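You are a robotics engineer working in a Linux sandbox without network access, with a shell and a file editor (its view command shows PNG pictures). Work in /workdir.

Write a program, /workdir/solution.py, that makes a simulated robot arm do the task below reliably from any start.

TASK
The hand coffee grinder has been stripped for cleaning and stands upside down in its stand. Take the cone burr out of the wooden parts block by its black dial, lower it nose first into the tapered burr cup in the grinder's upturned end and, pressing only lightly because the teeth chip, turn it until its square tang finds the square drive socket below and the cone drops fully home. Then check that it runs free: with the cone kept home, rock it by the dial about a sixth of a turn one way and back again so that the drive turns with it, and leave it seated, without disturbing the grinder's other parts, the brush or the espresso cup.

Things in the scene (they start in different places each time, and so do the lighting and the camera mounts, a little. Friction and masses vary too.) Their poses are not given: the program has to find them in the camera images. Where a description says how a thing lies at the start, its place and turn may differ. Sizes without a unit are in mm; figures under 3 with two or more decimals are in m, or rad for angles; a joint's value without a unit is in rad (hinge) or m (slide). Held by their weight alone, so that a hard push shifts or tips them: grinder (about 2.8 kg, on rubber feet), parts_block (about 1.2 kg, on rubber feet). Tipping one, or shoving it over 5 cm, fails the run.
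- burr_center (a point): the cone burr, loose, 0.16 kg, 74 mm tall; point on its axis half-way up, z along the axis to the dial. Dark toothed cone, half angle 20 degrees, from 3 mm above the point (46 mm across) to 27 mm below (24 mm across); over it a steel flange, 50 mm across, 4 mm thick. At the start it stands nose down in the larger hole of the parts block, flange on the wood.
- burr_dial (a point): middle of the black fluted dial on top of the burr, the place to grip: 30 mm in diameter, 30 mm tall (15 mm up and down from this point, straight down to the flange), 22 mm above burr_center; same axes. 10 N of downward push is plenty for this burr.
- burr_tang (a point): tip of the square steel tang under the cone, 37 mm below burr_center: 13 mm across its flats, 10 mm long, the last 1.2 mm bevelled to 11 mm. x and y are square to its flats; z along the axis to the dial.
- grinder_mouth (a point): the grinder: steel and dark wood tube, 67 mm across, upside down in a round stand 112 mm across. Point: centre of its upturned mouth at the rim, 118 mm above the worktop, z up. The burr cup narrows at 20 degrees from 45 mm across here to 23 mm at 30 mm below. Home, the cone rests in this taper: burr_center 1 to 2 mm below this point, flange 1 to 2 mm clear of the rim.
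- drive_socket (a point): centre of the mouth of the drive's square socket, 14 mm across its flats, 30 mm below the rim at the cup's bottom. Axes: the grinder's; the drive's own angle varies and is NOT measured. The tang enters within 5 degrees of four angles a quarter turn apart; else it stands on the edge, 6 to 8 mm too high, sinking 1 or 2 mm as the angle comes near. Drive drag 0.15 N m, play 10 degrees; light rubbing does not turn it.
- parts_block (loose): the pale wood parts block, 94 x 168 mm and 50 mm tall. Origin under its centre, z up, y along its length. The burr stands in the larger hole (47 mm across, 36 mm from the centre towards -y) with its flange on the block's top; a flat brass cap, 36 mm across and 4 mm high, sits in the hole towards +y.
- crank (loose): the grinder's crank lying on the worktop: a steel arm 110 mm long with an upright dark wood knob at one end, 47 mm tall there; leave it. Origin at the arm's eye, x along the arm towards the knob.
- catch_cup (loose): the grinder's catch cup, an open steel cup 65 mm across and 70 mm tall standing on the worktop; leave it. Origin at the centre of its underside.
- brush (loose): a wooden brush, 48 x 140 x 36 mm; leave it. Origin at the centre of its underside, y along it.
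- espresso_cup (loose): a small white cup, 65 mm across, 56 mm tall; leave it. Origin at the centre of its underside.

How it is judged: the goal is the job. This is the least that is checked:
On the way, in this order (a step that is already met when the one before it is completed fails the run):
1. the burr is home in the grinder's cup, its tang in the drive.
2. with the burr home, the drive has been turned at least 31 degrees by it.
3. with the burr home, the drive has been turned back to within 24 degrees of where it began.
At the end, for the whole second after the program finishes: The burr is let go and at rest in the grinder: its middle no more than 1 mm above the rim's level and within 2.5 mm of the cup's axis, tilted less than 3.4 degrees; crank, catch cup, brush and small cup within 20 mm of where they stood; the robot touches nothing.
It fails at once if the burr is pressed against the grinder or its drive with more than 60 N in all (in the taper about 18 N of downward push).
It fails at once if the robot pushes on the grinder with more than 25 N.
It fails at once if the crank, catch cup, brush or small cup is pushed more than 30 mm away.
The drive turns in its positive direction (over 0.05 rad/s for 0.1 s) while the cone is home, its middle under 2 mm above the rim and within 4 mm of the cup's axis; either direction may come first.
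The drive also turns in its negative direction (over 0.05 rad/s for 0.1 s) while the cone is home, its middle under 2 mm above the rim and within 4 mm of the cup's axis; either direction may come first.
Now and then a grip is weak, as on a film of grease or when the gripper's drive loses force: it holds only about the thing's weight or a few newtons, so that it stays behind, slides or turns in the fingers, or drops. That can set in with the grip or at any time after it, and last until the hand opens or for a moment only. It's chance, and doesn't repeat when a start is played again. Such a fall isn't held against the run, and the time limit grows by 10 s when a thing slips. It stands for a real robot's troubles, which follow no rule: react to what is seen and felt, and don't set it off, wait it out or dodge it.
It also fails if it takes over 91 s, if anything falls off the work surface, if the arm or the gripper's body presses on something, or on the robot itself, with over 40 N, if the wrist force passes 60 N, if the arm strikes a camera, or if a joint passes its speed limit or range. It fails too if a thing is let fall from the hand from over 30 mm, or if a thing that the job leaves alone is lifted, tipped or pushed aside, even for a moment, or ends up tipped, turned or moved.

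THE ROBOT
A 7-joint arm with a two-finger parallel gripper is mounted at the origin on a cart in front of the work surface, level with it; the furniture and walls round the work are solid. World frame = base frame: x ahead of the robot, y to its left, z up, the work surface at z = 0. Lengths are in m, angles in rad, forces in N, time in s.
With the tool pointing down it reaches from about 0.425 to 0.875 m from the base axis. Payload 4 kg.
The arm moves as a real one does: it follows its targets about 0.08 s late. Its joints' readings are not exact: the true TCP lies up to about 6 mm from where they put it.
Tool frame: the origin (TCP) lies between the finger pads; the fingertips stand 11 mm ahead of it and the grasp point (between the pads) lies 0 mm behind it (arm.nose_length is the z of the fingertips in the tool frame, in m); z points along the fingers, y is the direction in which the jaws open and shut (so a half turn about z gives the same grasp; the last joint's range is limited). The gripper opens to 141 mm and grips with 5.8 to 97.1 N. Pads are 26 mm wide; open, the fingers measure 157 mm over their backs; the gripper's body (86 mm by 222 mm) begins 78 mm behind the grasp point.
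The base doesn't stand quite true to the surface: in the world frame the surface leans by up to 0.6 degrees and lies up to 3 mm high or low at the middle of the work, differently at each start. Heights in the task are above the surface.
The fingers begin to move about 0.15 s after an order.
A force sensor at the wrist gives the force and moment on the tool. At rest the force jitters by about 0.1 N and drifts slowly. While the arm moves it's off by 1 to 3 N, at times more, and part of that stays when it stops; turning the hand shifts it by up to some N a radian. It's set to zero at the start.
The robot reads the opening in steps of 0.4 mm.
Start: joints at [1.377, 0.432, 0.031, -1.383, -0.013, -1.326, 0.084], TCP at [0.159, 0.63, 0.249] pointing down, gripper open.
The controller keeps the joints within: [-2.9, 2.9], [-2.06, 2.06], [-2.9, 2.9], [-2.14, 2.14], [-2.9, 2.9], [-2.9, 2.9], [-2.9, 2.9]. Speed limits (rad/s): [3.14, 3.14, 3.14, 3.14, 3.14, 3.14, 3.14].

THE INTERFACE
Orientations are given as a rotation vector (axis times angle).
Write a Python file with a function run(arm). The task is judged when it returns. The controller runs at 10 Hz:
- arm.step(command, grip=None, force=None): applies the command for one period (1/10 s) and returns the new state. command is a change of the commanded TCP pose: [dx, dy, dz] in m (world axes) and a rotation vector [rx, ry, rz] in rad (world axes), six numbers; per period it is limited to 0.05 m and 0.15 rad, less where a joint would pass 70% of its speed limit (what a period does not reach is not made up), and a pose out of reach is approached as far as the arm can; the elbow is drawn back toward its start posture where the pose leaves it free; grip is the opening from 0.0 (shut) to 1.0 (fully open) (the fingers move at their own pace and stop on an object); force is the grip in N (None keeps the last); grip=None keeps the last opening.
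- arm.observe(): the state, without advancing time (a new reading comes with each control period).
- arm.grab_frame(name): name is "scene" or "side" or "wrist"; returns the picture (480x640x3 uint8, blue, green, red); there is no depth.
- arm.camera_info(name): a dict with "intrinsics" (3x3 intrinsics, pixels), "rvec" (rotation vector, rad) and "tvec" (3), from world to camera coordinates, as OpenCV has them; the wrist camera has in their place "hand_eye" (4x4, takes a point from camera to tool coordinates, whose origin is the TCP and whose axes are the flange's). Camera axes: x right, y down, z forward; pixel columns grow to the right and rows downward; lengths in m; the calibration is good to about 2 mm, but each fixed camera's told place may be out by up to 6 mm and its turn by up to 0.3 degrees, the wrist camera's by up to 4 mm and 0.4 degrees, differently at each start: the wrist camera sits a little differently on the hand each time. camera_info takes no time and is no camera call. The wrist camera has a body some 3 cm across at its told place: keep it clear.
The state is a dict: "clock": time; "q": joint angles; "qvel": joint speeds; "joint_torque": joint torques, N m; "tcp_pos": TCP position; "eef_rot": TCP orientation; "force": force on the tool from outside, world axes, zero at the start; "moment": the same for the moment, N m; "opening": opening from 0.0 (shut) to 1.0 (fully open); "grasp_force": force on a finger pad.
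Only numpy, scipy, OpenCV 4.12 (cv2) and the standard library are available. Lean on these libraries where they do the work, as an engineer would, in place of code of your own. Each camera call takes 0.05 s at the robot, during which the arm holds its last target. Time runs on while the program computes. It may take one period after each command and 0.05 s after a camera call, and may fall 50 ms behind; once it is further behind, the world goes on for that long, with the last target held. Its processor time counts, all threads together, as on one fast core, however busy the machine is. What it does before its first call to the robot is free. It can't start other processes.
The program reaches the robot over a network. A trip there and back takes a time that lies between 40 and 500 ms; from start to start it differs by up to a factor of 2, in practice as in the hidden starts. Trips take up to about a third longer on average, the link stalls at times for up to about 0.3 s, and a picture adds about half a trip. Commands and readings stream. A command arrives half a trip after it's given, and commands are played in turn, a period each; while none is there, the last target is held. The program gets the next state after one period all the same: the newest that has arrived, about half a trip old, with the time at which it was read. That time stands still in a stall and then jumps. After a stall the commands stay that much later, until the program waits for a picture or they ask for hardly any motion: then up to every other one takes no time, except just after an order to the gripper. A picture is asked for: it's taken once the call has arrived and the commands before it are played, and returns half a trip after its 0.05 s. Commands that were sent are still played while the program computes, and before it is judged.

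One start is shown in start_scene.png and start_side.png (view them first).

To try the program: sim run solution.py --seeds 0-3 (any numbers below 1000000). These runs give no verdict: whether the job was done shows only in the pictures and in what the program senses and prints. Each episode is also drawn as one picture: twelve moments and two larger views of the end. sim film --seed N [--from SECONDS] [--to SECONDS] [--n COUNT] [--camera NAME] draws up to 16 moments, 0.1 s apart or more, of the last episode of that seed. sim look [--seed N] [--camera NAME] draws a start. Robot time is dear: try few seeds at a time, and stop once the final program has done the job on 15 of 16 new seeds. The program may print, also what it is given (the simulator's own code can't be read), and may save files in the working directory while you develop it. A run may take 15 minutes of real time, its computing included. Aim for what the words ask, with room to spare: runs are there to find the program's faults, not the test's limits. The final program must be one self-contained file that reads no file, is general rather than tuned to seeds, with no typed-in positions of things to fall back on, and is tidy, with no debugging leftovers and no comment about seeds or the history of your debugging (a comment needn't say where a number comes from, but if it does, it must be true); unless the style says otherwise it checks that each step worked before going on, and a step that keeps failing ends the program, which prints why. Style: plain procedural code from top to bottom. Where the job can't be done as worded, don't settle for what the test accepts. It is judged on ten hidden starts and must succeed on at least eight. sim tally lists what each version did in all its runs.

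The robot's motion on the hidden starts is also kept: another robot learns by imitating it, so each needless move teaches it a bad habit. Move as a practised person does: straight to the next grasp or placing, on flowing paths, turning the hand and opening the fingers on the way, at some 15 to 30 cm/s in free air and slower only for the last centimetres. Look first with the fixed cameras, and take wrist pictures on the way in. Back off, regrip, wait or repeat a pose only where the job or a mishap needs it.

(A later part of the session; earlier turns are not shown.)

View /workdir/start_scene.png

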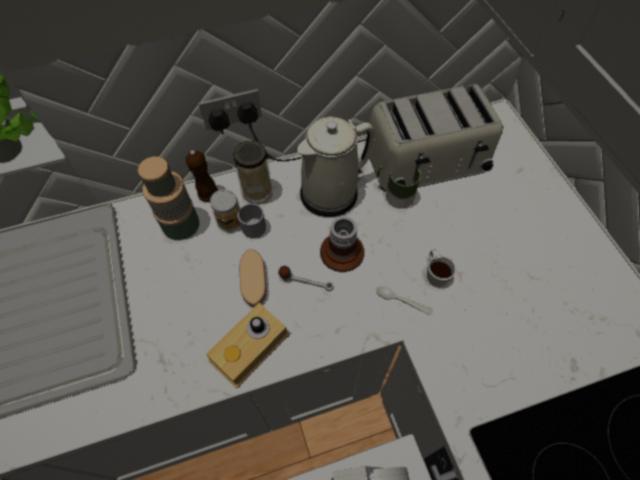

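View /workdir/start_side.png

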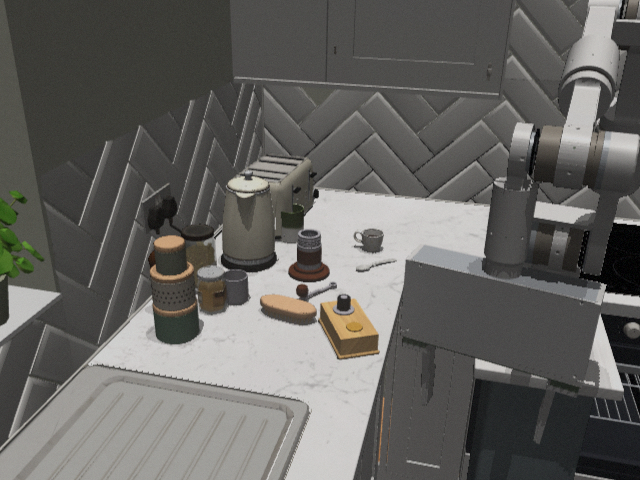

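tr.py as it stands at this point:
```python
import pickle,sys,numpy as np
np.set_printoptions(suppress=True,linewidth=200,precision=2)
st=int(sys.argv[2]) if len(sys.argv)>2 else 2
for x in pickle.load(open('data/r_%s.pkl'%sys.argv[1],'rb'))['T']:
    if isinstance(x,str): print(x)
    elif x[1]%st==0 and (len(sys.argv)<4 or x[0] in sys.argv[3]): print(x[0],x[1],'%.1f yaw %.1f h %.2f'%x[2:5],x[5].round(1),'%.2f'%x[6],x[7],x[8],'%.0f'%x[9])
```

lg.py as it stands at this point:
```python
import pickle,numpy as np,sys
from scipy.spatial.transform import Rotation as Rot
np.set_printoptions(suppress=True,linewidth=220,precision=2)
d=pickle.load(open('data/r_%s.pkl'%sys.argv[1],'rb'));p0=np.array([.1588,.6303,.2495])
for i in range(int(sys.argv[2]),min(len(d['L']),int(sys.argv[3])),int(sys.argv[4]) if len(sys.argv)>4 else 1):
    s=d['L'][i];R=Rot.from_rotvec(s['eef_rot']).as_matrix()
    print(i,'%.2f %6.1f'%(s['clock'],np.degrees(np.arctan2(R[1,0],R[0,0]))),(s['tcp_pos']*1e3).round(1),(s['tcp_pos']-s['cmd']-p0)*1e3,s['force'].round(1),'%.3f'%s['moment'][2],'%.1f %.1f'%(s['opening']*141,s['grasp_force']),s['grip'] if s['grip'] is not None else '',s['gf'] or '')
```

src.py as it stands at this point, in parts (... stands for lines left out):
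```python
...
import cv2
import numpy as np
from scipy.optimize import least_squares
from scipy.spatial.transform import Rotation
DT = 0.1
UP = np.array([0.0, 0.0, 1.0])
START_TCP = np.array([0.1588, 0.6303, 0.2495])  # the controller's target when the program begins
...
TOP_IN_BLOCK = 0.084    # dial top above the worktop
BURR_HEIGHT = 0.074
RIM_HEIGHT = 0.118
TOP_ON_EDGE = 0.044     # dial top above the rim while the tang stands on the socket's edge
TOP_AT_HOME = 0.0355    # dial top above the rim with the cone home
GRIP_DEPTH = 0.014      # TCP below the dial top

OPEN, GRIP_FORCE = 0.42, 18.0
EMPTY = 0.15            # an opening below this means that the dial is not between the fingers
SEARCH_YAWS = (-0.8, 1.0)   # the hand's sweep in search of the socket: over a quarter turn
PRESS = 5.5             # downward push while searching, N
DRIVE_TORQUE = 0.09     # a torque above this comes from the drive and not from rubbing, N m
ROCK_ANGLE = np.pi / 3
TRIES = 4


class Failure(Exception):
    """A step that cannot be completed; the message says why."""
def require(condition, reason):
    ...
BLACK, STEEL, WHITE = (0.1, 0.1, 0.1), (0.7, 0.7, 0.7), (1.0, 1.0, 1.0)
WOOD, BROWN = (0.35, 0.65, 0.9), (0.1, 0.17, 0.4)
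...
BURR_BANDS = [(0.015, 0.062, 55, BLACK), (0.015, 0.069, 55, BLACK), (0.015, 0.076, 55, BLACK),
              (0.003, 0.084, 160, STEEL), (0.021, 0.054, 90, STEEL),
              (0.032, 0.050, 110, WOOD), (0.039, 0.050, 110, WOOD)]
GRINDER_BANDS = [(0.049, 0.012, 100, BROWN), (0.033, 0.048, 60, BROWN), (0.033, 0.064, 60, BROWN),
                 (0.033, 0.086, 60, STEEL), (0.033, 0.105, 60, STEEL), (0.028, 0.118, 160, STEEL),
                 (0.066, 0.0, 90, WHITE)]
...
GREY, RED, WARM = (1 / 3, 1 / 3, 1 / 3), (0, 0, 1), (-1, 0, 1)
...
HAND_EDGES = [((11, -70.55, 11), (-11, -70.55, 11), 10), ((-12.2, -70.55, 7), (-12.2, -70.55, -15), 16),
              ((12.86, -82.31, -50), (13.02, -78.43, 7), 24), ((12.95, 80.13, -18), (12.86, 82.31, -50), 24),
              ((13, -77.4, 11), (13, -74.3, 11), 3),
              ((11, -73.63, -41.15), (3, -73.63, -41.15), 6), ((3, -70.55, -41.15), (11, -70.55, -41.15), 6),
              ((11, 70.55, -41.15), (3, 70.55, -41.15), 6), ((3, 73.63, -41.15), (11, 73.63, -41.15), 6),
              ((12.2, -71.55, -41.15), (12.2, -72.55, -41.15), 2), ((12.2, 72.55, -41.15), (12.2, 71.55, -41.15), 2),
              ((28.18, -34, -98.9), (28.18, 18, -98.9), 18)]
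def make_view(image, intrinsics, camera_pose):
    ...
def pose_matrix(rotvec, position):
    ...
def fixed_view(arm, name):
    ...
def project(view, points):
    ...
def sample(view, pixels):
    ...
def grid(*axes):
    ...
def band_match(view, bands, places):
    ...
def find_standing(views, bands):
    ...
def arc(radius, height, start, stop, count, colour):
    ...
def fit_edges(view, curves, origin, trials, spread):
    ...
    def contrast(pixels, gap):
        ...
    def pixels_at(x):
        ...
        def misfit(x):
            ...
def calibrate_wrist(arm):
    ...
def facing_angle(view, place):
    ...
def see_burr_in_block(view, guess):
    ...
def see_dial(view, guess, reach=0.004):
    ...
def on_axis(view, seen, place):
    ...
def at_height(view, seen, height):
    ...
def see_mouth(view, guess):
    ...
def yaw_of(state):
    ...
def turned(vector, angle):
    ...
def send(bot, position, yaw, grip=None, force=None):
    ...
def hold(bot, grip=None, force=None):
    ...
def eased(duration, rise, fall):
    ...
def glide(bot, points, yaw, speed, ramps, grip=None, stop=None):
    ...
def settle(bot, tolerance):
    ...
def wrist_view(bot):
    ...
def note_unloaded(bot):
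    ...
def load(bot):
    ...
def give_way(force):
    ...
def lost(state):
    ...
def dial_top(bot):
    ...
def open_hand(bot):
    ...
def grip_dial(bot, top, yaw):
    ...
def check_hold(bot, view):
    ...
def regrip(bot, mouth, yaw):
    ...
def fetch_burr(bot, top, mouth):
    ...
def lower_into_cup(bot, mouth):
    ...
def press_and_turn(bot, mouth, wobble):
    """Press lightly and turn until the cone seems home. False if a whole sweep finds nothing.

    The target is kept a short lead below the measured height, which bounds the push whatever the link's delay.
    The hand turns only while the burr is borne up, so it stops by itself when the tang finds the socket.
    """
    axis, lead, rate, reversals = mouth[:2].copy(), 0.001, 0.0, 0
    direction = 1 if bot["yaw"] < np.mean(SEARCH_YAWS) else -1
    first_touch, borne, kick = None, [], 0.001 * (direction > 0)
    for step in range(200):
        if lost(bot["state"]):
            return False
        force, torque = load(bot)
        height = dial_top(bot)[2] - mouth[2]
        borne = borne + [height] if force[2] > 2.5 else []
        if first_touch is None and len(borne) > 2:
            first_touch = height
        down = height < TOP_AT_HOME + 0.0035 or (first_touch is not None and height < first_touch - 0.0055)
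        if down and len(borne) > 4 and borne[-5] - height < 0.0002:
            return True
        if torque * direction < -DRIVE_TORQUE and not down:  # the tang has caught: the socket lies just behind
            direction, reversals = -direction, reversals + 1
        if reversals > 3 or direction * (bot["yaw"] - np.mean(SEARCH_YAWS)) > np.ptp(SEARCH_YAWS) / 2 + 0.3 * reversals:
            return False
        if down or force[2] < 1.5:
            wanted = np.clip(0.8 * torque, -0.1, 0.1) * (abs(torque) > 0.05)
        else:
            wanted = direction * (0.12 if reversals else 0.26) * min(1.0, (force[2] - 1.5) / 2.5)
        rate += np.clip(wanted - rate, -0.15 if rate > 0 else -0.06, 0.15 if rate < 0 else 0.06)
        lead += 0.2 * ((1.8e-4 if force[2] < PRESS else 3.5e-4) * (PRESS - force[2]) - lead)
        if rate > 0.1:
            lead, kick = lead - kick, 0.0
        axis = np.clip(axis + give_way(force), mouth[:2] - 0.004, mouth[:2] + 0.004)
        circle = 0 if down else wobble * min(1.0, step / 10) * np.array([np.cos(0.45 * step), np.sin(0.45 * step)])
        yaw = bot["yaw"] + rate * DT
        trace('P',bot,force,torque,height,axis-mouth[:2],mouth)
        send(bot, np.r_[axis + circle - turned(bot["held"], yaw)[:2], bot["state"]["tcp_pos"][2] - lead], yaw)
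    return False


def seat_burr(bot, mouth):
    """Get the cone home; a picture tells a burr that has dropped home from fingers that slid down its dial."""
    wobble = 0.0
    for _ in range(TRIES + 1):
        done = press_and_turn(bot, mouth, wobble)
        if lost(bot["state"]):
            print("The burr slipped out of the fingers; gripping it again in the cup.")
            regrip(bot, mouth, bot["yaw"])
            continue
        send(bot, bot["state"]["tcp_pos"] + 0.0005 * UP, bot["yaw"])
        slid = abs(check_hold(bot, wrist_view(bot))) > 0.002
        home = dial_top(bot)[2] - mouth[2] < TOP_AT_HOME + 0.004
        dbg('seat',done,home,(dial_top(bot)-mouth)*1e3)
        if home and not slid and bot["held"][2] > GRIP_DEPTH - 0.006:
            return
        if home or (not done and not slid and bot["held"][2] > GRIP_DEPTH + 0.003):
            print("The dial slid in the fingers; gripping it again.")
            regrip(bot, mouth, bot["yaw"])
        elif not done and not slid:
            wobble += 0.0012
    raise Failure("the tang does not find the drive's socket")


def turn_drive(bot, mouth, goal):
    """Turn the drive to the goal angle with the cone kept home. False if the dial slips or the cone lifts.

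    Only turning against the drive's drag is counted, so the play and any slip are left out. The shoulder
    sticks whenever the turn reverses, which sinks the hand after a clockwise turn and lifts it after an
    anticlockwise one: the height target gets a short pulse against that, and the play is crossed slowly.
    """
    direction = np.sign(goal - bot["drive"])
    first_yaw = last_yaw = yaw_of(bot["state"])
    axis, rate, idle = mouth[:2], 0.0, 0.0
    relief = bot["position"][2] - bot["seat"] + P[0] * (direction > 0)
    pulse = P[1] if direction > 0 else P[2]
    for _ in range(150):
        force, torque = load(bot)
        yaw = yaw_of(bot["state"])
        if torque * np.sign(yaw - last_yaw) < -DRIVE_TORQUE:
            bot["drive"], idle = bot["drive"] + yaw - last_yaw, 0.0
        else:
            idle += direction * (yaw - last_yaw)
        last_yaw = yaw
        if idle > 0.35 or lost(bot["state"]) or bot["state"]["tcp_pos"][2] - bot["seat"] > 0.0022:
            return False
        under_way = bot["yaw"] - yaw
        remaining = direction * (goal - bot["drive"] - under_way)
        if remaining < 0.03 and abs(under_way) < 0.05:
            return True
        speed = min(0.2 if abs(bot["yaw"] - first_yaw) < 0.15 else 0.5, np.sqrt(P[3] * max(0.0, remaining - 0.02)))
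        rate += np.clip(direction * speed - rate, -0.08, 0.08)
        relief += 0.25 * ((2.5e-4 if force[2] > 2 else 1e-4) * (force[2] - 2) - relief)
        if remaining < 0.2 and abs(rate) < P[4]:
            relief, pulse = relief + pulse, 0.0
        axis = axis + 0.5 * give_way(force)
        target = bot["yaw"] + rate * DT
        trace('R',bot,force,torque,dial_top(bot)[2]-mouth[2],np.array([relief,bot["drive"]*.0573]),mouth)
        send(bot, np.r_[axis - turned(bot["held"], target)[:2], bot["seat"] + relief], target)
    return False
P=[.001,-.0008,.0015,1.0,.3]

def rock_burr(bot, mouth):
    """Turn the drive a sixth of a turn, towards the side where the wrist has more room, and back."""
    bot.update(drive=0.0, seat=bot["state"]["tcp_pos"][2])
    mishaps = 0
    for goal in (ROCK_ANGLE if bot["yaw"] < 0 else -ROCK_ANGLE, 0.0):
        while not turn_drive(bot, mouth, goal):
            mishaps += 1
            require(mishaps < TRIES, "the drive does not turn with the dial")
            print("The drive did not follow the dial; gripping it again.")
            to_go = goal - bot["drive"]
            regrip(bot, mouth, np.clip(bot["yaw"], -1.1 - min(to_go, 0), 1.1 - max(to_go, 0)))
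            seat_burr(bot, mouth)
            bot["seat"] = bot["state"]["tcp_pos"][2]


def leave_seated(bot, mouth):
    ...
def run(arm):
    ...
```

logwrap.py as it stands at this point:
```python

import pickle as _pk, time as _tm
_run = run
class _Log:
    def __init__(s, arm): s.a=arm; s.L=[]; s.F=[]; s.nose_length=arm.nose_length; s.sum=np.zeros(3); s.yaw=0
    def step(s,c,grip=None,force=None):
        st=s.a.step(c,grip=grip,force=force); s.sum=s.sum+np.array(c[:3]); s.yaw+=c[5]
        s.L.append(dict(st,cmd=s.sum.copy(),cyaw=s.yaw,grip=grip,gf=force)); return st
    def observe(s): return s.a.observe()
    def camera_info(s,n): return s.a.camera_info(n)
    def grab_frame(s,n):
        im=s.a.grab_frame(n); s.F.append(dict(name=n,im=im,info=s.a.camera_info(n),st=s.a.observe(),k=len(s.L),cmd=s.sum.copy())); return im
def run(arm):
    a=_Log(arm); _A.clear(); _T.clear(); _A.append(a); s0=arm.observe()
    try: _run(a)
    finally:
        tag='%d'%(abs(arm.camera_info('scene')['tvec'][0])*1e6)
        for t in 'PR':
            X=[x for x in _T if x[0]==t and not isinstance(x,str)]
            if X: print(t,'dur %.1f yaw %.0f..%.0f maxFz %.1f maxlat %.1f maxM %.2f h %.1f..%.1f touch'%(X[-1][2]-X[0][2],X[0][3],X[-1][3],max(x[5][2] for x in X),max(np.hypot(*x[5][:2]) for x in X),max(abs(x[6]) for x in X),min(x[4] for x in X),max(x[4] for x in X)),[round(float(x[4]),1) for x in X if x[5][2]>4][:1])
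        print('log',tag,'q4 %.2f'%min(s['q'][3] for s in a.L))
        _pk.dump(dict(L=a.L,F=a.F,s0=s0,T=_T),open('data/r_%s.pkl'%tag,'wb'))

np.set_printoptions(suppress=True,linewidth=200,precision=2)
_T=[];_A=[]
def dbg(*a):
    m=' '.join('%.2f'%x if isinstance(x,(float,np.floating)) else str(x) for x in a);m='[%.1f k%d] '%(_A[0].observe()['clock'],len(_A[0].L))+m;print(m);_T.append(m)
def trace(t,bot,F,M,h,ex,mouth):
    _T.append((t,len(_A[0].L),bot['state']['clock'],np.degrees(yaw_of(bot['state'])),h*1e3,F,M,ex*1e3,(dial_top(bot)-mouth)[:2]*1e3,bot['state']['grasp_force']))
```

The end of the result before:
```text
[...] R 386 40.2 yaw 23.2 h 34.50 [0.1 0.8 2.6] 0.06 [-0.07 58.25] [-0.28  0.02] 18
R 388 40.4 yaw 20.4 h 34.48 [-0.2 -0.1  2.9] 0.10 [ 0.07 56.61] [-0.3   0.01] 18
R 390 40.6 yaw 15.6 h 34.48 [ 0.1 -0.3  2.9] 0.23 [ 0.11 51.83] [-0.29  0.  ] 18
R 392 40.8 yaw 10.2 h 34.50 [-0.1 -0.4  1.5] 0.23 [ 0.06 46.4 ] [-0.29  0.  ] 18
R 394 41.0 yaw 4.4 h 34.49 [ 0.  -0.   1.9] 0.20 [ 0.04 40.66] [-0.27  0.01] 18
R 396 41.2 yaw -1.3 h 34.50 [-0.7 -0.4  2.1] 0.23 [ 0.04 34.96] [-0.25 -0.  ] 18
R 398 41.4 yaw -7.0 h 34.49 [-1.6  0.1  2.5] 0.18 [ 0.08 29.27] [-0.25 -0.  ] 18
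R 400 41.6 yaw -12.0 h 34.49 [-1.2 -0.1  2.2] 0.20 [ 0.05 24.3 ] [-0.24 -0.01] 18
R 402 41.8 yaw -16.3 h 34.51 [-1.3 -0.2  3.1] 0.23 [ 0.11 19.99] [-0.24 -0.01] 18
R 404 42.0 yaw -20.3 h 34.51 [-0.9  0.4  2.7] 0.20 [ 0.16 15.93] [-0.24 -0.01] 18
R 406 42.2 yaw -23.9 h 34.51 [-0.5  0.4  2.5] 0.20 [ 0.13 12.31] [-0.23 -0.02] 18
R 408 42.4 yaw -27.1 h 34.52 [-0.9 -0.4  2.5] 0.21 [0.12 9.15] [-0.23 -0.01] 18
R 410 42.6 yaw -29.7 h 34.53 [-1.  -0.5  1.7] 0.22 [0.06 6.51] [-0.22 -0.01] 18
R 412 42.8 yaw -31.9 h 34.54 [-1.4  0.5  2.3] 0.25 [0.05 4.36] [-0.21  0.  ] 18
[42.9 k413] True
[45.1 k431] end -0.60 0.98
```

```bash
cd /workdir; python - <<'E'
s=open('src.py').read()
def rep(a,b):
    global s
    assert a in s,a
    s=s.replace(a,b)
rep('''    Only turning against the drive's drag is counted, so the play and any slip are left out. The shoulder
    sticks whenever the turn reverses, which sinks the hand after a clockwise turn and lifts it after an
    anticlockwise one: the height target gets a short pulse against that, and the play is crossed slowly.
''','''    Only turning against the drive's drag is counted, so the play and any slip are left out. The arm's joints
    stick when a turn begins, which sinks the hand if it is anticlockwise and lifts it if clockwise; so the
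    height target starts off leaning the other way, and the hand turns slowly until the push is light and even.
''')
rep('''    relief = bot["position"][2] - bot["seat"] + P[0] * (direction > 0)
    pulse = P[1] if direction > 0 else P[2]
''','''    relief = bot["position"][2] - bot["seat"] + (0.0008 if direction > 0 else -0.0004)
''')
rep('''        if idle > 0.35 or lost(bot["state"]) or bot["state"]["tcp_pos"][2] - bot["seat"] > 0.0022:
''','''        lift = bot["state"]["tcp_pos"][2] - bot["seat"]
        if idle > 0.42 or lost(bot["state"]) or lift > (0.004 if idle else 0.002):
''')
rep('''        speed = min(0.2 if abs(bot["yaw"] - first_yaw) < 0.15 else 0.5, np.sqrt(P[3] * max(0.0, remaining - 0.02)))
''','''        speed = 0.18 if abs(bot["yaw"] - first_yaw) < 0.15 else 0.5
        if force[2] > 5.5 or (lift > 0.0008 and idle):
            speed = 0.08
        speed = min(speed, np.sqrt(0.7 * max(0.0, remaining - 0.02)))
''')
rep('''        if remaining < 0.2 and abs(rate) < P[4]:
            relief, pulse = relief + pulse, 0.0
''','')
rep("P=[.001,-.0008,.0015,1.0,.3]\n","\n")
rep("0.001 * (direction > 0)","0.0012 * (direction > 0)")
rep("if rate > 0.1:","if rate > 0.18:")
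rep("-0.15 if rate > 0 else -0.06, 0.15 if rate < 0 else 0.06","-0.15 if rate > 0 else -0.05, 0.15 if rate < 0 else 0.05")
rep('''        lead += 0.2 * ((1.8e-4 if force[2] < PRESS else 3.5e-4) * (PRESS - force[2]) - lead)
''','''        shortfall = (PRESS if height > TOP_AT_HOME + 0.002 else 0.8 * PRESS) - force[2]
        lead += 0.2 * ((1.8e-4 if shortfall > 0 else 3.5e-4) * shortfall - lead)
''')
rep("force[2] > 2.5 else []","force[2] > 2.2 else []")
rep('''        send(bot, bot["state"]["tcp_pos"] + 0.0005 * UP, bot["yaw"])
''','''        bot["seat"] = bot["state"]["tcp_pos"][2]
        send(bot, bot["state"]["tcp_pos"] + 0.0008 * UP, bot["yaw"])
''')
rep('''    bot.update(drive=0.0, seat=bot["state"]["tcp_pos"][2])
    mishaps = 0''','''    bot["drive"], mishaps = 0.0, 0''')
rep('''            seat_burr(bot, mouth)
            bot["seat"] = bot["state"]["tcp_pos"][2]
''','''            seat_burr(bot, mouth)
''')
rep("DRIVE_TORQUE = 0.09 ","DRIVE_TORQUE = 0.10 ")
open('src.py','w').write(s)
s=open('logwrap.py').read()
s=s.replace("        print('log'","""        X=[x for x in _T if x[0]=='R' and not isinstance(x,str)]
        if X: print('rock load est %.0f'%max(max(x[5][2],0)/.342+min(abs(x[6]),.16)/.007 for x in X),'drive %.0f..%.0f end %.0f'%(min(x[7][1] for x in X),max(x[7][1] for x in X),X[-1][7][1]))
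        print('log'""")
open('logwrap.py','w').write(s)
E
cat src.py logwrap.py > dev.py; sim run dev.py --seeds 3-8 | grep -v "drawn\|printed"
```

```text
seed 3: ran (32.45 s, 0.15 s of it while the program computed)
  peaks (forces smoothed over 0.04 s; joint_speed as a share of its limit): {'wrist_N': 5.82, 'joint_speed': 0.2}
    [0.9 k0] coarse 0.93 [0.41 0.19] 0.97
    [0.9 k0] [ 0.52 -0.24] 0.80
    [4.3 k31] burr [407.91 188.42  77.21] 1.00
    [10.5 k89] mouth [ 509.42 -237.64  109.72] 0.99 [-3.49  8.95 -1.49]
    [10.5 k89] hold 0.57 0.96 [-0.07  0.04 13.94] [-0.25  0.03 14.11]
    [21.7 k197] hold -0.10 0.98 [-0.25  0.03 14.11] [-0.22  0.09 14.08]
    [21.7 k197] seat True True [-0.25  0.57 37.86]
    [31.1 k288] end -2.50 1.00
    The burr is home and the drive ran free both ways.
    P dur 9.0 yaw -45..16 maxFz 6.5 maxlat 4.6 maxM 0.04 h 38.0..48.5 touch [43.7]
    R dur 7.4 yaw 16..14 maxFz 5.5 maxlat 2.8 maxM 0.16 h 37.6..38.1 touch [37.7]
    rock load est 36 drive -58..0 end -4
    log 57504 q4 -2.04
seed 4: ran (31.47 s, 0.16 s of it while the program computed)
  peaks (forces smoothed over 0.04 s; joint_speed as a share of its limit): {'wrist_N': 4.45, 'joint_speed': 0.17}
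    [1.0 k0] coarse 0.93 [0.52 0.13] 0.97
    [1.0 k0] [ 0.56 -0.22] 0.78
    [5.6 k41] burr [519.01 128.95  81.54] 1.00
    [10.8 k90] mouth [ 558.71 -225.74  115.71] 0.99 [-0.3   0.3   0.17]
    [10.8 k90] hold 0.44 1.00 [ 0.41  0.03 15.3 ] [ 0.28 -0.02 15.43]
    [20.8 k186] hold 0.01 0.94 [ 0.28 -0.02 15.43] [ 0.28 -0.01 15.44]
    [20.8 k186] seat True True [ 0.05  0.31 35.42]
    [30.1 k276] end -0.69 1.00
    The burr is home and the drive ran free both ways.
    P dur 7.7 yaw -46..-39 maxFz 5.1 maxlat 1.7 maxM 0.02 h 35.5..48.7 touch [42.2]
    R dur 7.3 yaw -39..-38 maxFz 5.6 maxlat 2.7 maxM 0.21 h 35.2..35.8 touch [35.4]
    rock load est 29 drive 0..58 end 5
    log 81555 q4 -1.87
seed 5: ran (30.07 s, 0.16 s of it while the program computed)
  peaks (forces smoothed over 0.04 s; joint_speed as a share of its limit): {'wrist_N': 7.36, 'joint_speed': 0.19}
    [0.8 k0] coarse 0.94 [0.49 0.09] 0.93
    [0.8 k0] [ 0.59 -0.21] 0.78
    [5.2 k40] burr [485.5   89.83  80.73] 1.00
    [10.4 k90] mouth [ 583.64 -216.34  110.49] 1.00 [-1.86 -1.17 -4.24]
    [10.4 k90] hold 0.35 0.98 [ 0.21 -0.09 14.58] [ 0.11 -0.08 14.68]
    [19.4 k177] hold -0.03 0.96 [ 0.11 -0.08 14.68] [ 0.11 -0.06 14.67]
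    [19.4 k177] seat True True [ 0.02  0.13 36.15]
    [28.7 k268] end -0.76 1.00
    The burr is home and the drive ran free both ways.
    P dur 6.8 yaw -46..-32 maxFz 6.8 maxlat 2.8 maxM 0.05 h 36.2..48.1 touch [43.6]
    R dur 7.5 yaw -32..-31 maxFz 7.3 maxlat 3.1 maxM 0.24 h 36.1..36.7 touch [36.2]
    rock load est 44 drive 0..59 end 4
    log 94970 q4 -1.95
seed 6: ran (34.08 s, 0.23 s of it while the program computed)
  peaks (forces smoothed over 0.04 s; joint_speed as a share of its limit): {'wrist_N': 5.29, 'joint_speed': 0.15}
    [0.8 k0] coarse 0.93 [0.59 0.19] 0.95
    [0.8 k0] [ 0.45 -0.25] 0.82
    [5.3 k41] burr [582.21 187.07  80.94] 1.00
    [11.0 k95] mouth [ 444.47 -251.19  115.5 ] 1.00 [2.26 6.74 0.57]
    [11.0 k95] hold 0.76 1.00 [ 0.38  0.08 15.52] [ 0.15 -0.08 15.75]
    [23.6 k218] hold -0.08 0.98 [ 0.15 -0.08 15.75] [ 0.17  0.   15.72]
    [23.6 k218] seat True True [-0.1   0.19 35.64]
    [32.7 k307] end -1.29 0.96
    The burr is home and the drive ran free both ways.
    P dur 10.5 yaw -46..-1 maxFz 6.9 maxlat 2.9 maxM 0.03 h 35.7..49.8 touch [43.4]
    R dur 7.2 yaw -1..2 maxFz 5.0 maxlat 2.2 maxM 0.23 h 35.5..36.0 touch [35.6]
    rock load est 33 drive 0..58 end 4
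    log 106004 q4 -1.90
seed 7: ran (29.63 s, 0.21 s of it while the program computed)
  peaks (forces smoothed over 0.04 s; joint_speed as a share of its limit): {'wrist_N': 4.95, 'joint_speed': 0.26}
    [0.9 k0] coarse 0.93 [0.54 0.  ] 0.96
    [1.0 k0] [ 0.48 -0.15] 0.73
    [5.6 k43] burr [533.94   2.    81.69] 1.00
    [9.9 k83] mouth [ 469.14 -150.82  113.16] 0.99 [ 0.2  -2.82 -2.53]
    [9.9 k83] hold 0.67 0.98 [ 0.61  0.05 15.81] [ 0.41 -0.11 16.01]
    [19.0 k171] hold -0.17 0.98 [ 0.41 -0.11 16.01] [ 0.46 -0.07 15.96]
    [19.0 k171] seat True True [-0.03  0.57 37.1 ]
    [28.2 k260] end -0.76 0.96
    The burr is home and the drive ran free both ways.
    P dur 7.1 yaw -45..-43 maxFz 5.0 maxlat 3.4 maxM 0.02 h 37.1..53.0 touch [37.7]
    R dur 7.2 yaw -43..-48 maxFz 4.9 maxlat 3.2 maxM 0.17 h 36.8..37.8 touch [37.4]
    rock load est 35 drive 0..59 end 5
    log 71186 q4 -1.94
seed 8: ran (33.92 s, 0.17 s of it while the program computed)
  peaks (forces smoothed over 0.04 s; joint_speed as a share of its limit): {'wrist_N': 7.67, 'joint_speed': 0.22}
    [0.8 k0] coarse 0.93 [0.47 0.13] 0.90
    [0.9 k0] [ 0.54 -0.17] 0.78
    [4.7 k34] burr [458.6  137.12  79.77] 1.00
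    [9.8 k82] mouth [ 529.46 -162.18  112.84] 1.00 [ 0.86  5.7  -0.93]
    [9.8 k82] hold 0.44 0.94 [ 0.06 -0.07 14.16] [-0.09  0.02 14.3 ]
    [22.8 k209] hold 0.02 0.96 [-0.09  0.02 14.3 ] [-0.1   0.09 14.3 ]
    [22.8 k209] seat True True [-0.24  0.89 35.75]
    [32.5 k302] end -0.79 1.00
    The burr is home and the drive ran free both ways.
    P dur 10.9 yaw -46..19 maxFz 6.1 maxlat 4.2 maxM 0.06 h 35.8..48.2 touch [43.2]
    R dur 7.4 yaw 19..27 maxFz 9.0 maxlat 2.0 maxM 0.21 h 35.7..36.3 touch [35.8]
    rock load est 39 drive -59..0 end -5
    log 64260 q4 -1.98
6 run
```

```bash
cd /workdir; python tr.py 57504 3 | sed -n 5,70p; python tr.py 64260 3 P| sed -n 5,70p; python lg.py 64260 70 84
```

```text
[10.5 k89] hold 0.57 0.96 [-0.07  0.04 13.94] [-0.25  0.03 14.11]
P 105 12.1 yaw -45.5 h 48.50 [0.2 0.1 0.2] -0.00 [0. 0.] [1.11 2.03] 18
P 108 12.4 yaw -45.7 h 45.88 [ 0.3 -0.1 -0.1] 0.00 [0. 0.] [-0.18  0.19] 18
P 111 12.7 yaw -45.7 h 44.24 [-0.1  0.2  0.1] -0.01 [0. 0.] [-0.27 -0.08] 18
P 114 13.0 yaw -45.7 h 43.82 [-0.1  0.2  3.1] -0.00 [0. 0.] [-0.35 -0.03] 18
P 117 13.3 yaw -45.4 h 43.58 [-0.8  0.1  6.2] -0.00 [0. 0.] [-0.25 -0.09] 18
P 120 13.6 yaw -42.6 h 43.82 [-0.4 -0.4  2.7] -0.01 [0. 0.] [-0.2  -0.03] 18
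P 123 13.9 yaw -38.4 h 43.84 [-0.3  0.1  2.7] -0.01 [0. 0.] [-0.24  0.12] 18
P 126 14.2 yaw -35.6 h 43.79 [-0.6  0.3  3.5] -0.02 [0. 0.] [-0.15  0.09] 18
P 129 14.5 yaw -32.8 h 43.71 [-1.   0.3  4.4] -0.02 [0. 0.] [-0.04  0.  ] 18
P 132 14.8 yaw -28.9 h 43.64 [-1.2 -0.2  5.2] -0.03 [0. 0.] [ 0.04 -0.07] 18
P 135 15.1 yaw -24.3 h 43.59 [-0.6 -0.4  5.8] -0.03 [0. 0.] [ 0.06 -0.13] 18
P 138 15.4 yaw -20.0 h 43.55 [-0.4  0.   5.7] -0.03 [0. 0.] [ 0.03 -0.17] 18
P 141 15.7 yaw -15.5 h 43.53 [ 0.2 -0.5  5.4] -0.02 [0. 0.] [-0.05 -0.22] 18
P 144 16.0 yaw -11.0 h 43.49 [-0.8 -0.8  5. ] -0.02 [0. 0.] [-0.22 -0.3 ] 18
P 147 16.3 yaw -6.6 h 43.43 [-0.7 -0.4  5.4] -0.02 [0. 0.] [-0.38 -0.33] 18
P 150 16.6 yaw -2.1 h 43.39 [-1.5  0.3  5.8] -0.02 [-0.01 -0.  ] [-0.46 -0.47] 18
P 153 16.9 yaw 2.3 h 43.39 [-2.1  1.   6.3] -0.02 [-0.04  0.01] [-0.52 -0.59] 18
P 156 17.2 yaw 6.8 h 43.41 [-1.5  0.2  6.3] -0.02 [-0.05  0.01] [-0.47 -0.6 ] 18
P 159 17.5 yaw 11.4 h 42.64 [-0.5 -0.3 -0.7] -0.01 [-0.06  0.01] [0.55 1.24] 18
P 162 17.8 yaw 14.7 h 42.73 [-0.3  0.1 -0.2] -0.00 [-0.06  0.01] [0.32 0.76] 18
P 165 18.1 yaw 14.9 h 43.00 [-0.1 -0.7 -0.1] -0.01 [-0.06  0.01] [0.1  1.14] 18
P 168 18.4 yaw 14.8 h 42.42 [ 0.3 -0.5  0.2] -0.00 [-0.06  0.01] [-0.61  0.94] 18
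P 171 18.7 yaw 14.7 h 41.85 [0.8 0.5 0.1] -0.01 [-0.06  0.01] [-0.34  0.51] 18
P 174 19.0 yaw 14.7 h 41.01 [0.3 1.2 0.6] -0.01 [-0.06  0.01] [-0.38  0.46] 18
P 177 19.3 yaw 14.7 h 40.13 [0.1 1.4 1.5] -0.02 [-0.06  0.01] [-0.2   0.41] 18
P 180 19.6 yaw 14.7 h 39.52 [-0.5  2.1  2.1] -0.02 [-0.06  0.04] [-0.12  0.36] 18
P 183 19.9 yaw 15.1 h 38.97 [-0.7  2.8  2.8] -0.02 [-0.08  0.14] [-0.1   0.35] 18
P 186 20.2 yaw 16.3 h 38.66 [-1.5  3.9  3.6] -0.04 [-0.14  0.33] [0.05 0.38] 18
P 189 20.5 yaw 16.4 h 38.34 [-1.8  4.3  4.2] -0.03 [-0.26  0.58] [0.06 0.39] 18
P 192 20.8 yaw 16.4 h 38.14 [-1.7  4.   4.1] -0.03 [-0.37  0.81] [0.02 0.41] 18
P 195 21.1 yaw 16.3 h 38.00 [-1.4  3.5  3.6] -0.03 [-0.44  1.02] [-0.06  0.47] 18
[21.7 k197] hold -0.10 0.98 [-0.25  0.03 14.11] [-0.22  0.09 14.08]
[21.7 k197] seat True True [-0.25  0.57 37.86]
R 198 21.8 yaw 16.3 h 37.92 [-0.5  2.3  1. ] -0.02 [0.22 0.  ] [-0.08 -0.  ] 18
R 201 22.1 yaw 15.4 h 37.95 [0.1 2.2 0. ] 0.00 [-0.02  0.  ] [-0.06 -0.01] 18
R 204 22.4 yaw 12.4 h 37.97 [-0.2  1.9  0.4] 0.00 [-0.11  0.  ] [ 0.09 -0.2 ] 18
R 207 22.7 yaw 9.6 h 37.93 [0.4 0.8 0.8] 0.02 [-0.13  0.  ] [ 0.16 -0.24] 18
R 210 22.9 yaw 5.5 h 37.79 [0.5 1.  1.3] 0.02 [-0.13  0.  ] [-0.04  0.09] 18
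R 213 23.3 yaw -2.0 h 37.76 [0.4 1.5 0.7] 0.16 [-0.14 -5.21] [-0.01  0.2 ] 18
R 216 23.6 yaw -10.8 h 37.78 [0.7 1.4 0. ] 0.15 [ -0.16 -14.  ] [0.05 0.19] 18
R 219 23.9 yaw -19.1 h 37.79 [0.5 1.8 0.4] 0.15 [ -0.15 -22.35] [0.11 0.17] 18
R 222 24.2 yaw -27.7 h 37.80 [ 0.1  0.6 -0.1] 0.16 [ -0.17 -30.94] [0.16 0.14] 18
R 225 24.5 yaw -36.3 h 37.81 [0.2 0.9 0.7] 0.16 [ -0.17 -39.53] [0.2  0.09] 18
R 228 24.8 yaw -43.9 h 37.82 [0.3 0.3 0.5] 0.16 [ -0.15 -47.17] [0.23 0.06] 18
R 231 25.1 yaw -49.6 h 37.83 [0.9 1.9 0.5] 0.16 [ -0.15 -52.84] [0.23 0.04] 18
R 234 25.4 yaw -53.8 h 37.83 [1.1 1.  0.6] 0.15 [  0.28 -57.05] [0.22 0.04] 18
R 237 25.7 yaw -54.2 h 37.64 [-0.6  1.8  5.5] 0.08 [  0.47 -58.05] [ 0.62 -0.32] 18
R 240 26.0 yaw -51.4 h 37.72 [ 0.7  0.5 -1. ] 0.00 [  0.16 -58.05] [0.24 0.03] 18
R 243 26.3 yaw -48.4 h 38.10 [ 0.4  0.9 -0.2] 0.00 [ -0.08 -58.05] [ 0.05 -0.18] 18
R 246 26.6 yaw -45.4 h 37.95 [0.1 0.4 0.1] -0.01 [ -0.16 -58.05] [-0.01 -0.27] 18
R 249 26.9 yaw -41.7 h 37.81 [0.5 0.3 0.3] 0.00 [ -0.17 -58.05] [0.1  0.14] 18
R 252 27.2 yaw -34.2 h 37.76 [0.3 0.2 0.2] -0.15 [ -0.18 -52.5 ] [0.1  0.27] 18
R 255 27.4 yaw -25.9 h 37.75 [ 0.4  1.1 -0.3] -0.16 [ -0.2  -44.15] [0.06 0.31] 18
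R 258 27.8 yaw -16.8 h 37.74 [-0.1 -0.1  0.3] -0.16 [ -0.2  -35.08] [-0.    0.33] 18
R 261 28.1 yaw -8.2 h 37.73 [ 0.5  0.7 -0. ] -0.16 [ -0.19 -26.49] [-0.07  0.35] 18
R 264 28.4 yaw 0.0 h 37.73 [0.2 0.8 0.8] -0.16 [ -0.19 -18.22] [-0.14  0.33] 18
R 267 28.6 yaw 7.0 h 37.73 [ 0.5  0.3 -0.3] -0.15 [ -0.21 -11.24] [-0.18  0.31] 18
R 270 29.0 yaw 12.6 h 37.72 [ 0.6  0.4 -0. ] -0.16 [-0.2  -5.63] [-0.22  0.28] 18
[31.1 k288] end -2.50 1.00
[9.8 k82] hold 0.44 0.94 [ 0.06 -0.07 14.16] [-0.09  0.02 14.3 ]
P 99 11.5 yaw -46.1 h 47.25 [0.3 0.1 0.2] -0.00 [0. 0.] [-0.04  0.17] 18
P 102 11.8 yaw -46.1 h 44.59 [ 0.2 -0.6  0.1] 0.01 [0. 0.] [-0.34  0.06] 18
P 105 12.1 yaw -46.1 h 43.63 [-0.4  0.1  2.2] -0.00 [0. 0.] [-0.14 -0.08] 18
P 108 12.4 yaw -46.0 h 43.22 [-0.8 -0.4  4.7] -0.06 [0. 0.] [ 0.07 -0.11] 18
P 111 12.7 yaw -43.6 h 43.31 [-0.5  0.2  2.6] -0.03 [0. 0.] [0.17 0.02] 18
P 114 13.0 yaw -39.9 h 43.53 [ 0.3 -0.3  3.1] -0.02 [0. 0.] [0.24 0.  ] 18
P 117 13.3 yaw -37.4 h 43.55 [0.5 0.4 3.8] -0.01 [0. 0.] [0.08 0.01] 18
P 120 13.6 yaw -34.4 h 43.49 [ 0.4 -0.   5.3] -0.01 [0. 0.] [ 0.05 -0.06] 18
P 123 13.9 yaw -30.2 h 43.47 [0.2 0.5 5.8] -0.02 [0. 0.] [ 0.05 -0.12] 18
P 126 14.2 yaw -25.6 h 43.46 [ 0.5 -0.1  6.1] -0.02 [0. 0.] [ 0.04 -0.12] 18
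P 129 14.5 yaw -21.1 h 43.49 [ 0.3 -0.1  5.6] -0.02 [0. 0.] [-0.01 -0.06] 18
P 132 14.8 yaw -17.6 h 43.49 [ 0.1 -0.4  4.9] -0.02 [0. 0.] [-0.03  0.  ] 18
P 135 15.1 yaw -12.8 h 43.47 [ 0.1 -0.3  5.3] -0.02 [0. 0.] [-0.04  0.05] 18
P 138 15.4 yaw -8.3 h 43.42 [0.2 0.  5. ] -0.02 [0. 0.] [-0.11  0.07] 18
P 141 15.7 yaw -3.9 h 43.36 [ 0.1 -0.   5.3] -0.02 [0. 0.] [-0.1   0.07] 18
P 144 16.0 yaw 0.6 h 43.31 [-0.1 -0.   4.8] -0.02 [0. 0.] [-0.1   0.07] 18
P 147 16.3 yaw 5.1 h 43.25 [-0.8 -0.4  5.1] -0.01 [0. 0.] [-0.09  0.04] 18
P 150 16.6 yaw 9.6 h 43.17 [-0.7  0.6  5. ] -0.03 [0. 0.] [-0.08 -0.01] 18
P 153 16.9 yaw 14.2 h 42.39 [-0.2  0.1  0.9] 0.01 [0. 0.] [-0.02  0.93] 18
P 156 17.2 yaw 17.6 h 42.30 [-0.2  0.5  0.6] -0.01 [0. 0.] [0.07 0.9 ] 18
P 159 17.5 yaw 17.8 h 42.52 [-0.2 -0.1  0. ] 0.00 [0. 0.] [0.09 1.14] 18
P 162 17.8 yaw 17.6 h 42.00 [0.2 0.7 0. ] 0.01 [0. 0.] [-0.37  0.9 ] 18
P 165 18.1 yaw 17.6 h 41.41 [0.  1.1 1.1] 0.02 [0. 0.] [-0.24  0.6 ] 18
P 168 18.4 yaw 17.7 h 40.65 [0.4 1.8 1.3] 0.02 [0.   0.01] [-0.31  0.5 ] 18
P 171 18.7 yaw 17.6 h 39.80 [0.  2.5 1.6] 0.02 [0.01 0.08] [-0.25  0.47] 18
P 174 19.0 yaw 17.7 h 39.18 [-0.8  3.3  2.2] 0.02 [-0.02  0.23] [-0.15  0.44] 18
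P 177 19.3 yaw 18.3 h 38.69 [-1.   3.6  2.2] 0.02 [-0.06  0.4 ] [-0.09  0.4 ] 18
P 180 19.6 yaw 18.6 h 38.22 [-1.6  3.9  2.5] 0.02 [-0.14  0.63] [-0.01  0.41] 18
P 183 19.9 yaw 18.6 h 37.82 [-1.5  3.6  2.4] 0.03 [-0.23  0.83] [-0.    0.45] 18
P 186 20.2 yaw 18.6 h 37.50 [-1.6  3.2  1.9] 0.01 [-0.32  1.  ] [-0.    0.51] 18
P 189 20.5 yaw 18.6 h 37.20 [-1.6  2.3  1.6] 0.02 [-0.38  1.12] [-0.    0.59] 18
P 192 20.8 yaw 18.6 h 36.94 [-1.2  1.8  1.3] 0.02 [-0.43  1.19] [-0.02  0.68] 18
P 195 21.1 yaw 18.6 h 36.67 [-1.2  1.2  0.8] 0.01 [-0.44  1.21] [-0.04  0.76] 18
P 198 21.4 yaw 18.6 h 36.38 [-0.6  0.6  0.6] 0.02 [-0.44  1.21] [-0.08  0.83] 18
P 201 21.7 yaw 18.6 h 36.07 [-0.7  0.2  0.6] 0.01 [-0.44  1.21] [-0.11  0.88] 18
P 204 22.0 yaw 18.6 h 35.87 [-0.7 -0.3  2.4] 0.01 [-0.44  1.21] [-0.16  0.86] 18
P 207 22.3 yaw 18.6 h 35.78 [-1.2 -0.3  4.9] 0.01 [-0.44  1.21] [-0.16  0.85] 18
[22.8 k209] hold 0.02 0.96 [-0.09  0.02 14.3 ] [-0.1   0.09 14.3 ]
[22.8 k209] seat True True [-0.24  0.89 35.75]
[32.5 k302] end -0.79 1.00
70 8.44  -40.8 [517.9 -88.9 200.1] [-8.28 20.05  1.04] [ 0.2  7.7 -2. ] -0.044 29.7 18.0  
71 8.54  -43.0 [ 521.4 -101.8  200. ] [-6.17 12.28  1.05] [ 0.4  8.2 -1.2] -0.039 29.7 18.0  
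72 8.64  -44.5 [ 524.2 -109.6  199.6] [-4.13  7.18  0.74] [ 0.6  7.9 -1. ] -0.040 29.7 18.0  
73 8.73  -45.4 [ 526.3 -113.6  199.2] [-2.3   4.15  0.39] [ 0.7  8.8 -1.5] -0.043 29.7 18.0  
74 8.84  -45.9 [ 527.8 -116.1  198.8] [-0.8   1.83  0.03] [ 1.   8.4 -2.1] -0.034 29.7 18.0  
75 8.94  -46.1 [ 528.4 -117.3  198. ] [-0.23  0.54 -0.76] [ 0.8  8.4 -1.8] -0.030 29.7 18.0  
76 9.04  -46.1 [ 529.  -117.5  197.2] [ 0.43  0.4  -1.56] [ 1.1  8.3 -2.2] -0.035 29.7 18.0  
77 9.14  -46.1 [ 529.9 -117.5  198.1] [ 1.31  0.4  -0.69] [ 1.1  7.7 -1.5] -0.037 29.7 18.0  
78 9.24  -46.1 [ 530.1 -117.6  198.9] [1.47 0.26 0.14] [ 0.6  8.2 -1.3] -0.038 29.7 18.0  
79 9.34  -46.1 [ 529.2 -117.6  198.9] [0.62 0.26 0.17] [ 0.6  8.2 -1.6] -0.031 29.7 18.0  
80 9.44  -46.1 [ 528.5 -117.6  198.9] [-0.07  0.26  0.15] [ 0.5  8.3 -2.1] -0.032 29.7 18.0  
81 9.54  -46.1 [ 528.1 -117.6  198.9] [-0.45  0.25  0.12] [ 0.4  8.3 -1.6] -0.028 29.7 18.0  
82 9.91  -46.1 [ 528.4 -117.9  198.8] [-0.18  0.41  0.03] [ 0.3  8.2 -1.5] -0.028 29.7 18.0  
83 10.02  -46.1 [ 528.5 -117.9  198.8] [-0.19  3.6   0.03] [ 0.4  8.4 -1.4] -0.034 29.7 18.0
```

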